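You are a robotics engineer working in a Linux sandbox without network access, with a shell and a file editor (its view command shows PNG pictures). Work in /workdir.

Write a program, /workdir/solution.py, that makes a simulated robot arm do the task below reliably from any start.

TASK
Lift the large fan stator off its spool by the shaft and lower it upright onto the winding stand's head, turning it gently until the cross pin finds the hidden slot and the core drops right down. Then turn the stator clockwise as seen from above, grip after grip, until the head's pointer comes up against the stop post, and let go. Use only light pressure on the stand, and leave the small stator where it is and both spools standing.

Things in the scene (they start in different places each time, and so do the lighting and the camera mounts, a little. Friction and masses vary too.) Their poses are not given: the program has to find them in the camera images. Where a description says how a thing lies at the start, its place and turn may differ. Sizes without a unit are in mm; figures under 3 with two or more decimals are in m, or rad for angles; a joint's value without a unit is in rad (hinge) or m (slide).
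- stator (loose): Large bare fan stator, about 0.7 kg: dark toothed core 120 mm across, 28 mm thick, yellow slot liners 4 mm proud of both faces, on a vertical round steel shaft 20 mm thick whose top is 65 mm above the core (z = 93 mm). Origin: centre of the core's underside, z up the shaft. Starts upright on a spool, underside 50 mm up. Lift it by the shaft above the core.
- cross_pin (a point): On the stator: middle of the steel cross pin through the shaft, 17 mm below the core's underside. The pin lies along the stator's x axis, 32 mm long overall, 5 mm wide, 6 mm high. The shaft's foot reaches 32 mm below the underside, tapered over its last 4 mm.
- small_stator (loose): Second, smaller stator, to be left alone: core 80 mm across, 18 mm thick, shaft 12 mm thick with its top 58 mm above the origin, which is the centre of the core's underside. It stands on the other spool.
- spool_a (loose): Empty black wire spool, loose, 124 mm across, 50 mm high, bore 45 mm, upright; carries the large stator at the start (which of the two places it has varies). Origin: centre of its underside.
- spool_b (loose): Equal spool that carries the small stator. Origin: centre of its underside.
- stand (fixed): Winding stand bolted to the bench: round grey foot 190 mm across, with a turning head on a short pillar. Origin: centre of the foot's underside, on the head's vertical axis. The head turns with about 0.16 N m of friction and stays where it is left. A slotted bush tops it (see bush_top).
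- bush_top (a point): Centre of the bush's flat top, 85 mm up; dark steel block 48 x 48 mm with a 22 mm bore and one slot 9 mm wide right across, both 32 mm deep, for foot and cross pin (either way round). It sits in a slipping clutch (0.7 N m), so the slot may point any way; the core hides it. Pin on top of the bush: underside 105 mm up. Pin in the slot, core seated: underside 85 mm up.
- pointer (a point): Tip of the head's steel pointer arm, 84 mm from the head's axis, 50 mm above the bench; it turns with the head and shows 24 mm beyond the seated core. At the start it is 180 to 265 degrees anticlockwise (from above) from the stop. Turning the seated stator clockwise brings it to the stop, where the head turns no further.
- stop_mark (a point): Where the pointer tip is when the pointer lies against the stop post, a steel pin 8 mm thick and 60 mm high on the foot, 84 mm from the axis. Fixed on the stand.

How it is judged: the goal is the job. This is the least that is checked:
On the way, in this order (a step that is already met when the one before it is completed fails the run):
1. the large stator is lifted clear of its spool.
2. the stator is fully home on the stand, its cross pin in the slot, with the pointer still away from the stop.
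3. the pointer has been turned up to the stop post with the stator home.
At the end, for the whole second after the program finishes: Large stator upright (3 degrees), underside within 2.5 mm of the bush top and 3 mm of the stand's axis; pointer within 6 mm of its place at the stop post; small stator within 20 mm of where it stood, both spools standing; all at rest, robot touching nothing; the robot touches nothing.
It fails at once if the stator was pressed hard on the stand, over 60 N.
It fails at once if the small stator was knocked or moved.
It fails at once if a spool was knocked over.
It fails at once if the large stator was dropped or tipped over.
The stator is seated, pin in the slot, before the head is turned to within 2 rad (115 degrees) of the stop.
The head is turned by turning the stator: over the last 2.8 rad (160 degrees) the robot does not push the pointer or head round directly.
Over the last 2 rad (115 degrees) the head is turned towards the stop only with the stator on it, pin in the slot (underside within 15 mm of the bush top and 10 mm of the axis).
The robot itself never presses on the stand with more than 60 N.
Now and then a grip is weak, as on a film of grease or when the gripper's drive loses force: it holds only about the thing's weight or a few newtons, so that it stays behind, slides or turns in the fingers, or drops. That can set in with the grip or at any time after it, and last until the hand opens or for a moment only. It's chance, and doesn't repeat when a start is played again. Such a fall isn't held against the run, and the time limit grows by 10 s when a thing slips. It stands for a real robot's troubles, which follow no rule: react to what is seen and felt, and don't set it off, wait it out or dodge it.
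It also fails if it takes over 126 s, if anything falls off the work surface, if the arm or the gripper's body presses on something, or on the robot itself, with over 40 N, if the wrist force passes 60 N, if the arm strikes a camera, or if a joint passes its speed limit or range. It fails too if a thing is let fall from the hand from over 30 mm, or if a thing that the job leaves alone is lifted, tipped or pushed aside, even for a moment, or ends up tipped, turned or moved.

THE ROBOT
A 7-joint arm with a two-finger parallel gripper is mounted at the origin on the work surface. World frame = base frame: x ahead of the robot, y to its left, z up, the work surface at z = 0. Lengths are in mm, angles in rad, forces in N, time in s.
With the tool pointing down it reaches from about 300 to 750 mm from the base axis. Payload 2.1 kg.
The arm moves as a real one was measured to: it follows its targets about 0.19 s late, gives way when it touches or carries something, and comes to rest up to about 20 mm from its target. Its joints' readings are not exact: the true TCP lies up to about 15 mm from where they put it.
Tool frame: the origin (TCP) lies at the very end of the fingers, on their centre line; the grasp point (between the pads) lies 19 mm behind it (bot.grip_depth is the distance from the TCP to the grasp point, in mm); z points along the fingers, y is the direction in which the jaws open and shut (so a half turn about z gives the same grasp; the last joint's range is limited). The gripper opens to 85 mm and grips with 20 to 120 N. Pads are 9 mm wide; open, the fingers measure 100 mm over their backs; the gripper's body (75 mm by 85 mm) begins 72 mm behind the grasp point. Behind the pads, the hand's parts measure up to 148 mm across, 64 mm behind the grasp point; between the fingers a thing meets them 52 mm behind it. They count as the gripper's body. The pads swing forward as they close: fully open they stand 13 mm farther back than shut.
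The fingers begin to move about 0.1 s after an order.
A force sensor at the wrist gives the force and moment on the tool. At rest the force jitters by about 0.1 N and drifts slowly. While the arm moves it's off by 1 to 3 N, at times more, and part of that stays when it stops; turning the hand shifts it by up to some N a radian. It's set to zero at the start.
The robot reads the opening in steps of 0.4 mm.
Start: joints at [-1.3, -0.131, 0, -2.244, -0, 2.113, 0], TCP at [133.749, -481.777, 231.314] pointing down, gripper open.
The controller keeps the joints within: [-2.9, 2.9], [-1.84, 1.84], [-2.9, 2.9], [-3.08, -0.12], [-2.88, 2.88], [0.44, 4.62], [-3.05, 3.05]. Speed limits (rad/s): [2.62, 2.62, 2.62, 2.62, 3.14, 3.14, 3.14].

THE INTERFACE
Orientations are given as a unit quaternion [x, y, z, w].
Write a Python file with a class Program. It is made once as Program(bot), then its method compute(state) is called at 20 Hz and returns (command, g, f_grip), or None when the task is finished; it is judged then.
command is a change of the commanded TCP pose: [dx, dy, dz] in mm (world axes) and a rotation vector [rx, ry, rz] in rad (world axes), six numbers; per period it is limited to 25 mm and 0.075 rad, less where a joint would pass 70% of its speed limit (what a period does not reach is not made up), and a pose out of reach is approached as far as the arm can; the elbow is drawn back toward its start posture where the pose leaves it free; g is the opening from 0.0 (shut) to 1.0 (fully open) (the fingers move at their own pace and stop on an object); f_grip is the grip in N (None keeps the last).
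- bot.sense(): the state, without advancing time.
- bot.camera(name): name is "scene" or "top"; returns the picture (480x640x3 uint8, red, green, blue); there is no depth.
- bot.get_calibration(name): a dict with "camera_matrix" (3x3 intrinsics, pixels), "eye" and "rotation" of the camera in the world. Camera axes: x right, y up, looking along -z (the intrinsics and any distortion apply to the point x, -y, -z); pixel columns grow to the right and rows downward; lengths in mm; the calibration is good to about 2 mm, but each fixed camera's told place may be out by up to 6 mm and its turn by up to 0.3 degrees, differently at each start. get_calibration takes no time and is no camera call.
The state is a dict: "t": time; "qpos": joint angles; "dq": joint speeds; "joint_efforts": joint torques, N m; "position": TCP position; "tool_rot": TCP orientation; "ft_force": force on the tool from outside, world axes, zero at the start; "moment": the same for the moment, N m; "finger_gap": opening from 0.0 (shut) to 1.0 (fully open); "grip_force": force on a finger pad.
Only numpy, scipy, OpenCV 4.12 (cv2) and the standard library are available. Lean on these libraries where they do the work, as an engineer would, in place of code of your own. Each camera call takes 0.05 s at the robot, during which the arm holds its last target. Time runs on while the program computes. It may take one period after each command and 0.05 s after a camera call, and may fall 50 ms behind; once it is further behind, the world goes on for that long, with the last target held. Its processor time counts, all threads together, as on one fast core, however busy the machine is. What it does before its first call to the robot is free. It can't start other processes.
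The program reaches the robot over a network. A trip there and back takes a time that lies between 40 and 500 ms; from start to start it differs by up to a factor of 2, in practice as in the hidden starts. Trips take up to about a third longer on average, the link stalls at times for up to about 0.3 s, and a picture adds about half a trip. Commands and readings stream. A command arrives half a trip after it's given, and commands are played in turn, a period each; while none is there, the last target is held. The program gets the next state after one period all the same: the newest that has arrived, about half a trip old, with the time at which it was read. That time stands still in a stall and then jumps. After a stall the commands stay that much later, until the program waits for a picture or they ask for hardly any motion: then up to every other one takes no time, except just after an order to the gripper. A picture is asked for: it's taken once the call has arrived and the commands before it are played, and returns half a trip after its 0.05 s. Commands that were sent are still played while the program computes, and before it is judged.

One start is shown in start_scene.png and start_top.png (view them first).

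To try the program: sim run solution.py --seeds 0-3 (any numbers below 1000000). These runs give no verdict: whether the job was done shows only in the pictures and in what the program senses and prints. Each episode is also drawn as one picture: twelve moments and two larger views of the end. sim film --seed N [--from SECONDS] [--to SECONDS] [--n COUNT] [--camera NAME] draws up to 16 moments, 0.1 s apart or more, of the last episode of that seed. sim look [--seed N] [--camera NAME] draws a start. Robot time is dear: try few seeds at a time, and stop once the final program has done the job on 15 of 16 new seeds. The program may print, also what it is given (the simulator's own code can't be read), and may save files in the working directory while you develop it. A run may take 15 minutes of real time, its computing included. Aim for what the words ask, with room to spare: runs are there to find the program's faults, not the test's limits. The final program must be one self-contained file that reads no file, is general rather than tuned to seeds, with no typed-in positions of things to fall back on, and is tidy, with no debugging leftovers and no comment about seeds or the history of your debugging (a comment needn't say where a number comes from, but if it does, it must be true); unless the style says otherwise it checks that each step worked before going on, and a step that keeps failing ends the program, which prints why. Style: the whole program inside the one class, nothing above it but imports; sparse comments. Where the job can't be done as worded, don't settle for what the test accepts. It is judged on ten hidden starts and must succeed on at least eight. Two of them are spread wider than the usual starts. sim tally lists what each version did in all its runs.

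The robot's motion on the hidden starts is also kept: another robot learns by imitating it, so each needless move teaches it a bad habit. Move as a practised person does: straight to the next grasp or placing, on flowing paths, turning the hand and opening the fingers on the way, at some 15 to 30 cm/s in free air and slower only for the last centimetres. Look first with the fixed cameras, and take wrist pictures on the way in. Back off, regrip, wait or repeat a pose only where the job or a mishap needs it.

View /workdir/start_scene.png

View /workdir/start_top.png

```bash
cd /workdir; ls -la; sim --help; sim run --help; sim look --help; sim film --help; nproc; python3 -V
```

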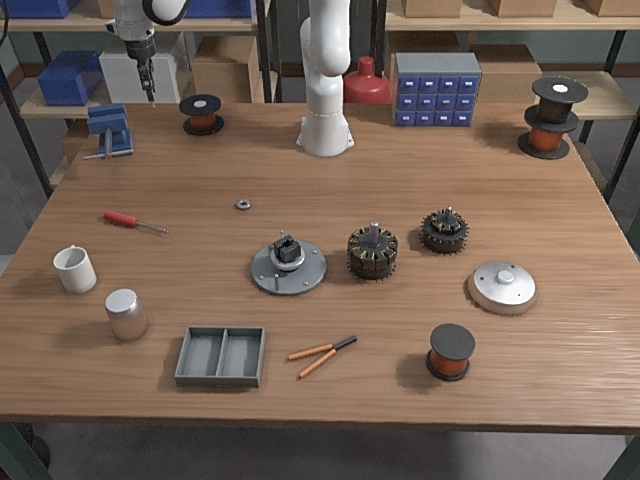

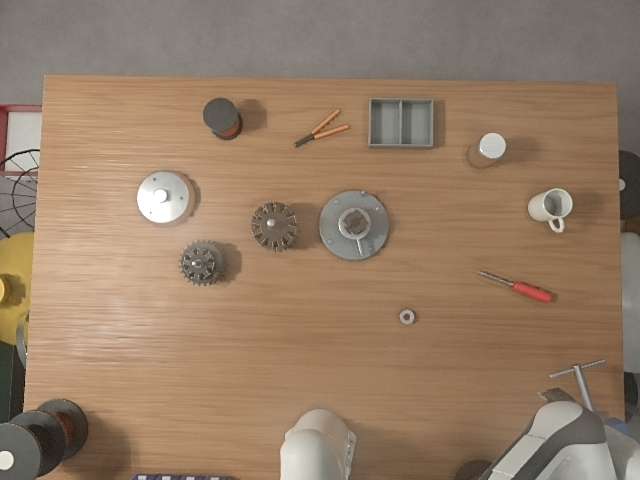

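```text
total 816
drwxr-xr-x  3 agent agent   4096 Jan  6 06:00 .
drwxr-xr-x 23 root  root    4096 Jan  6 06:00 ..
drwxr-xr-x  2 agent agent   4096 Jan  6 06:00 pics
-rw-r--r--  1 agent agent 439186 Jan  1  1970 start_scene.png
-rw-r--r--  1 agent agent 378403 Jan  1  1970 start_top.png
usage: sim [-h] {run,look,film,tally} ...

positional arguments:
  {run,look,film,tally}

options:
  -h, --help            show this help message and exit
usage: sim run [-h] [--seeds SEEDS] [--film] program

positional arguments:
  program

options:
  -h, --help     show this help message and exit
  --seeds SEEDS
  --film
usage: sim look [-h] [--seed SEED] [--camera CAMERA]

options:
  -h, --help       show this help message and exit
  --seed SEED
  --camera CAMERA
usage: sim film [-h] [--seed SEED] [--from START] [--to STOP] [--n N]
                [--camera CAMERA]

options:
  -h, --help       show this help message and exit
  --seed SEED
  --from START
  --to STOP
  --n N
  --camera CAMERA
4
Python 3.13.15
```

```bash
cd /workdir; ls pics; python3 -c "
import cv2,numpy as np
a=cv2.imread('start_scene.png');b=cv2.imread('start_top.png')
A=cv2.resize(a[190:310,235:485],None,fx=5,fy=5,interpolation=cv2.INTER_CUBIC)
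B=cv2.resize(b[175:295,160:410],None,fx=5,fy=5,interpolation=cv2.INTER_CUBIC)
cv2.imwrite('z.png',np.vstack([A,B]))
"; sim look --seed 1; sim look --seed 2 --camera top; ls -R . ; sim tally
```

View /workdir/z.png

```text
picture: /workdir/pics/look_1.png
picture: /workdir/pics/look_2.png
.:
pics
start_scene.png
start_top.png
z.png

./pics:
look_1.png
look_2.png
no runs yet
```

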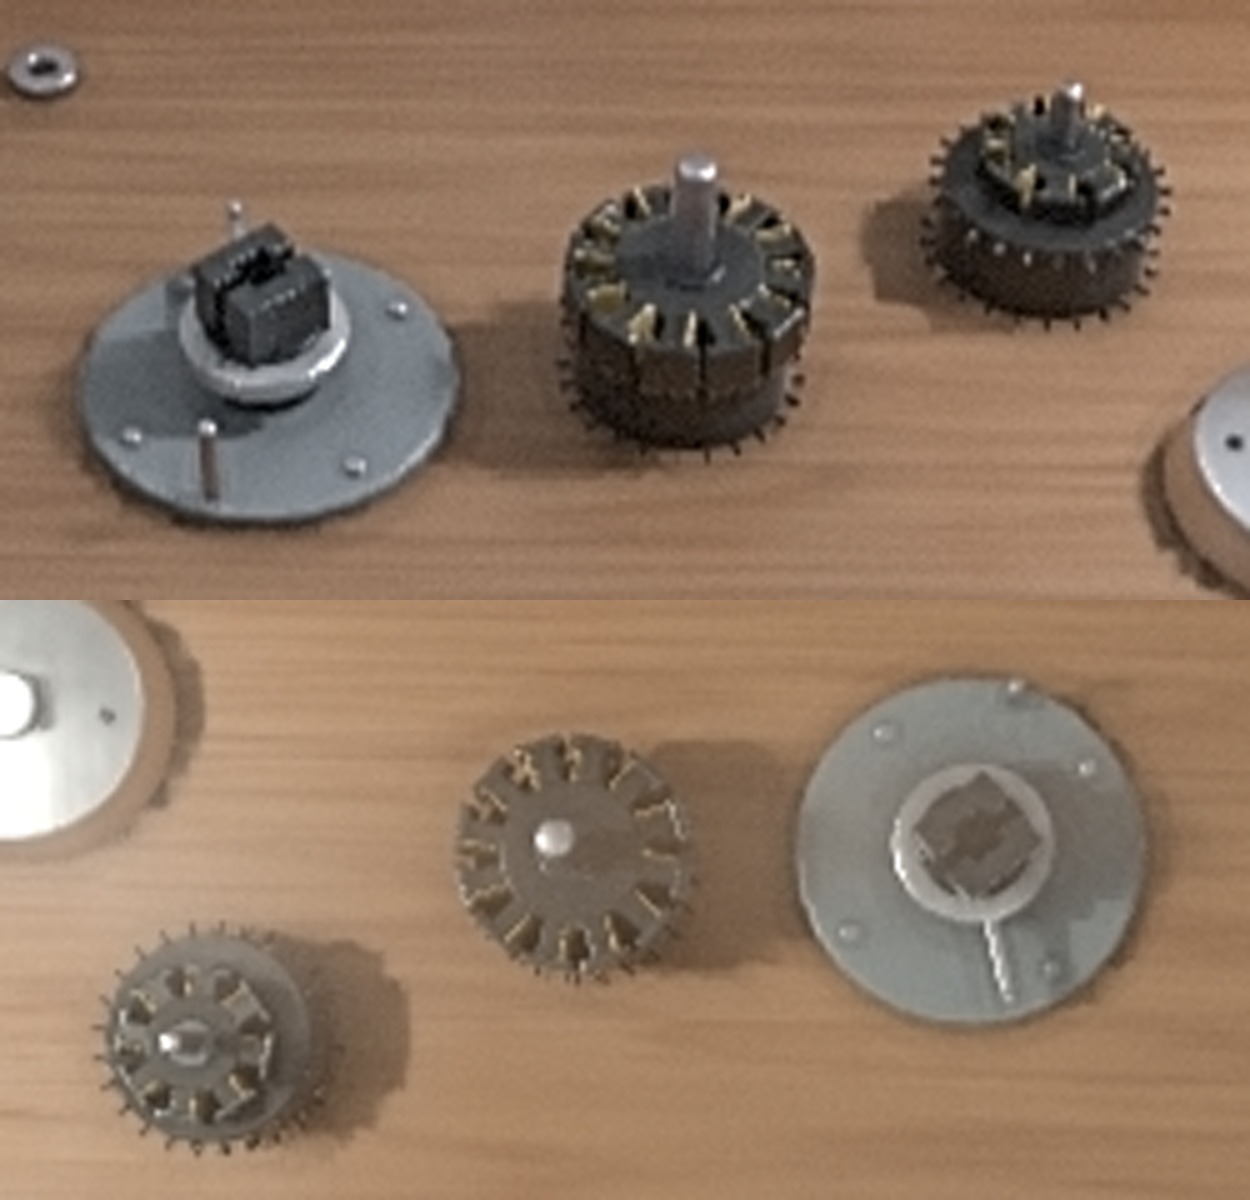

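View /workdir/pics/look_1.png

View /workdir/pics/look_2.png

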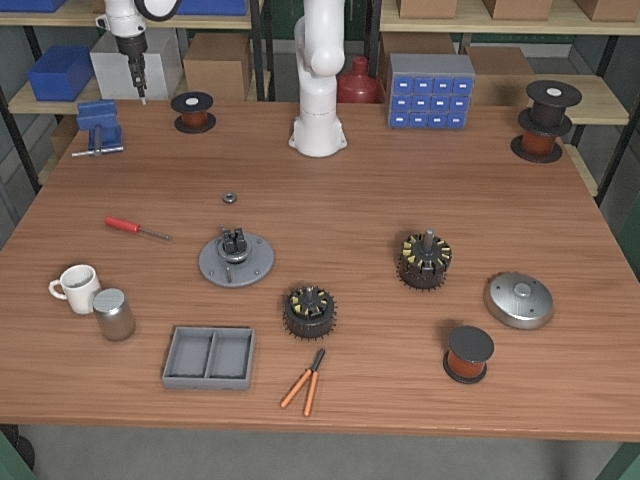

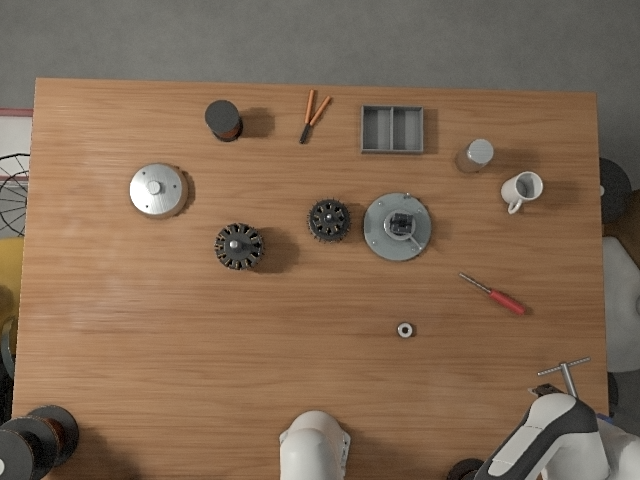

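```bash
cd /workdir; mkdir -p dev data; cat > dev/cap.py <<'E'
import numpy as np, pickle, time, os
class Program:
    def __init__(s, bot):
        s.bot=bot
    def compute(s, st):
        b=s.bot
        d={'st':st}
        for n in ('scene','top'):
            d[n]=b.camera(n); d[n+'_cal']=b.get_calibration(n)
            print(n,b.sense()['t'])
        k=len([f for f in os.listdir('/workdir/data') if f.startswith('cap')])
        pickle.dump(d,open('/workdir/data/cap_%d.pkl'%int(d['top'].astype(int).sum()),'wb'))
        if k==0: print(st, d['scene_cal'], d['top_cal'], b.grip_depth, dir(b))
        print(int(d['top'].astype(int).sum()))
        return None
E
time sim run dev/cap.py --seeds 0-11; ls data pics
```

```text
seed 0: ran (2.02 s)
  peaks (forces smoothed over 0.04 s; joint_speed as a share of its limit): {'wrist_N': 0.04, 'joint_speed': 0.0}
  printed:
    scene 0.2583
    top 0.6167
    115395364
seed 1: ran (2.02 s)
  peaks (forces smoothed over 0.04 s; joint_speed as a share of its limit): {'wrist_N': 0.04, 'joint_speed': 0.0}
  printed:
    scene 0.2583
    top 0.6167
    115478852
seed 2: ran (2.15 s)
  peaks (forces smoothed over 0.04 s; joint_speed as a share of its limit): {'wrist_N': 0.04, 'joint_speed': 0.0}
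  printed:
    scene 0.2917
    top 0.725
    {'t': 0.0, 'qpos': array([-1.29996913e+00, -1.27018012e-01,  1.68827015e-05, -2.24304103e+00,
           -1.65304126e-05,  2.11269297e+00,  5.00294766e-06]), 'dq': array([ 1.01303911e-03,  3.58825709e-04,  6.04271301e-04, -1.08877535e-03,
            4.61028844e-04,  7.29374130e-05,  5.95893067e-04]), 'joint_efforts': array([ -0.04119733, -27.08096395,  -0.16953031,  23.36386604,
             0.68985813,   2.46129352,  -0.07572333]), 'position': array([ 133.74752473, -481.69711108,  229.57908663]), 'tool_rot': array([ 0.79609818, -0.6051652 , -0.00133045, -0.00100113]), 'ft_force': array([0., 0., 0.]), 'moment': array([ 0.00130186,  0.00679189, -0.00369912]), 'grip_force': 0.0, 'finger_gap': 0.9976580796252926} {'camera_matrix': array([[555.14147827,   0.        , 317.50776568],
           [  0.        , 555.14147827, 232.78628525],
           [  0.        ,   0.        ,   1.        ]]), 'eye': array([1537.23289504,   65.29330628, 1013.01321317]), 'rotation': array([0.26952415, 0.29574465, 0.6634914 , 0.63219538])} {'camera_matrix': array([[450.26229769,   0.        , 321.61075424],
           [  0.        , 450.26229769, 243.72120442],
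           [  0.        ,   0.        ,   1.        ]]), 'eye': array([ 414.46722783,   21.07585814, 1241.36901835]), 'rotation': array([ 0.02238063, -0.0402767 , -0.70077777,  0.71189003])} 18.700000000000003 ['IKError', '__class__', '__delattr__', '__dict__', '__dir__', '__doc__', '__eq__', '__format__', '__ge__', '__getattribute__', '__getstate__', '__gt__', '__hash__', '__init__', '__init_subclass__', '__le__', '__lt__', '__module__', '__ne__', '__new__', '__reduce__', '__reduce_ex__', '__repr__', '__setattr__', '__sizeof__', '__str__', '__subclasshook__', '__weakref__', 'camera', 'get_calibration', 'grip_depth', 'sense']
    97853009
seed 3: ran (2.22 s)
  peaks (forces smoothed over 0.04 s; joint_speed as a share of its limit): {'wrist_N': 0.04, 'joint_speed': 0.0}
  printed:
    scene 0.3333
    top 0.775
    110658043
seed 4: ran (2.15 s)
  peaks (forces smoothed over 0.04 s; joint_speed as a share of its limit): {'wrist_N': 0.04, 'joint_speed': 0.0}
  printed:
    scene 0.3083
    top 0.7333
    108069425
seed 5: ran (2.23 s)
  peaks (forces smoothed over 0.04 s; joint_speed as a share of its limit): {'wrist_N': 0.04, 'joint_speed': 0.0}
  printed:
    scene 0.3167
    top 0.7917
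    101820679
seed 6: ran (2.1 s)
  peaks (forces smoothed over 0.04 s; joint_speed as a share of its limit): {'wrist_N': 0.04, 'joint_speed': 0.0}
  printed:
    scene 0.275
    top 0.6833
    96710783
seed 7: ran (2.04 s)
  peaks (forces smoothed over 0.04 s; joint_speed as a share of its limit): {'wrist_N': 0.04, 'joint_speed': 0.0}
  printed:
    scene 0.2667
    top 0.6333
    115032390
seed 8: ran (2.41 s)
  peaks (forces smoothed over 0.04 s; joint_speed as a share of its limit): {'wrist_N': 0.04, 'joint_speed': 0.0}
  printed:
    scene 0.3917
    top 0.9417
    97704238
seed 9: ran (2.18 s)
  peaks (forces smoothed over 0.04 s; joint_speed as a share of its limit): {'wrist_N': 0.04, 'joint_speed': 0.0}
  printed:
    scene 0.3
    top 0.725
    112050407
seed 10: ran (2.34 s)
  peaks (forces smoothed over 0.04 s; joint_speed as a share of its limit): {'wrist_N': 0.04, 'joint_speed': 0.0}
  printed:
    scene 0.3667
    top 0.8833
    97422767
seed 11: ran (2.21 s, 0.07 s of it while the program computed)
  peaks (forces smoothed over 0.04 s; joint_speed as a share of its limit): {'wrist_N': 0.04, 'joint_speed': 0.0}
  printed:
    scene 0.3
    top 0.7167
    116012931
12 run
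data:
cap_101820679.pkl
cap_108069425.pkl
cap_110658043.pkl
cap_112050407.pkl
cap_115032390.pkl
cap_115395364.pkl
cap_115478852.pkl
cap_116012931.pkl
cap_96710783.pkl
cap_97422767.pkl
cap_97704238.pkl
cap_97853009.pkl

pics:
look_1.png
look_2.png

real	0m33.010s
user	0m0.065s
sys	0m0.008s
```

```bash
cd /workdir/data; i=0; for k in 115395364 115478852 97853009 110658043 108069425 101820679 96710783 115032390 97704238 112050407 97422767 116012931; do mv cap_$k.pkl cap$i.pkl; i=$((i+1)); done; cd ..; python3 -c "
import cv2,numpy as np,pickle
np.set_printoptions(precision=3,suppress=True)
T=[];S=[]
for i in range(12):
    d=pickle.load(open(f'data/cap{i}.pkl','rb'))
    T.append(d['top'][110:350,110:510,::-1]);S.append(d['scene'][150:390,130:530,::-1])
    for n in ('scene','top'):
        c=d[n+'_cal'];print(i,n,c['camera_matrix'][[0,0,1],[0,2,2]],c['eye'],c['rotation'],list(c))
g=lambda L:np.vstack([np.hstack(L[i:i+3]) for i in range(0,12,3)])
cv2.imwrite('z.png',g(T));cv2.imwrite('z2.png',g(S))
"
```

View /workdir/z.png

View /workdir/z2.png

```text
0 scene [555.141 317.508 232.786] [1517.925   59.136 1027.244] [0.275 0.287 0.668 0.629] ['camera_matrix', 'eye', 'rotation']
0 top [450.262 321.611 243.721] [ 420.544   -6.452 1215.   ] [-0.029  0.03   0.709 -0.704] ['camera_matrix', 'eye', 'rotation']
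1 scene [555.141 317.508 232.786] [1520.718   37.723  988.869] [0.285 0.288 0.657 0.636] ['camera_matrix', 'eye', 'rotation']
1 top [450.262 321.611 243.721] [ 403.038    4.121 1236.06 ] [-0.034  0.032  0.713 -0.699] ['camera_matrix', 'eye', 'rotation']
2 scene [555.141 317.508 232.786] [1537.233   65.293 1013.013] [0.27  0.296 0.663 0.632] ['camera_matrix', 'eye', 'rotation']
2 top [450.262 321.611 243.721] [ 414.467   21.076 1241.369] [ 0.022 -0.04  -0.701  0.712] ['camera_matrix', 'eye', 'rotation']
3 scene [555.141 317.508 232.786] [1536.457   49.853 1014.288] [0.273 0.291 0.664 0.632] ['camera_matrix', 'eye', 'rotation']
3 top [450.262 321.611 243.721] [ 427.497    4.278 1242.279] [ 0.024 -0.017 -0.699  0.715] ['camera_matrix', 'eye', 'rotation']
4 scene [555.141 317.508 232.786] [1534.028   74.935 1013.928] [0.28  0.298 0.659 0.631] ['camera_matrix', 'eye', 'rotation']
4 top [450.262 321.611 243.721] [ 404.094   -8.982 1239.448] [ 0.04  -0.029 -0.702  0.71 ] ['camera_matrix', 'eye', 'rotation']
5 scene [555.141 317.508 232.786] [1524.256   46.932 1013.118] [0.279 0.287 0.671 0.624] ['camera_matrix', 'eye', 'rotation']
5 top [450.262 321.611 243.721] [ 412.991   15.964 1227.121] [-0.021  0.034  0.712 -0.701] ['camera_matrix', 'eye', 'rotation']
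6 scene [555.141 317.508 232.786] [1519.587   53.338 1019.785] [0.276 0.287 0.662 0.635] ['camera_matrix', 'eye', 'rotation']
6 top [450.262 321.611 243.721] [ 440.158  -10.034 1229.53 ] [ 0.023 -0.025 -0.702  0.711] ['camera_matrix', 'eye', 'rotation']
7 scene [555.141 317.508 232.786] [1512.174   41.955  988.208] [0.274 0.296 0.654 0.64 ] ['camera_matrix', 'eye', 'rotation']
7 top [450.262 321.611 243.721] [ 399.834   -5.307 1220.076] [ 0.039 -0.029 -0.696  0.716] ['camera_matrix', 'eye', 'rotation']
8 scene [555.141 317.508 232.786] [1551.231   58.353  987.884] [0.282 0.307 0.657 0.628] ['camera_matrix', 'eye', 'rotation']
8 top [450.262 321.611 243.721] [ 434.991   12.584 1231.935] [ 0.014 -0.032 -0.698  0.715] ['camera_matrix', 'eye', 'rotation']
9 scene [555.141 317.508 232.786] [1525.47    66.165  999.961] [0.28  0.293 0.665 0.627] ['camera_matrix', 'eye', 'rotation']
9 top [450.262 321.611 243.721] [ 413.404    3.425 1240.752] [-0.032  0.034  0.716 -0.697] ['camera_matrix', 'eye', 'rotation']
10 scene [555.141 317.508 232.786] [1521.082   64.042 1011.359] [0.271 0.284 0.667 0.633] ['camera_matrix', 'eye', 'rotation']
10 top [450.262 321.611 243.721] [ 439.845   -5.597 1246.343] [ 0.013 -0.018 -0.698  0.716] ['camera_matrix', 'eye', 'rotation']
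11 scene [555.141 317.508 232.786] [1512.661   75.555 1012.278] [0.274 0.294 0.671 0.624] ['camera_matrix', 'eye', 'rotation']
11 top [450.262 321.611 243.721] [ 409.999   -4.022 1246.614] [-0.035  0.026  0.709 -0.704] ['camera_matrix', 'eye', 'rotation']
```

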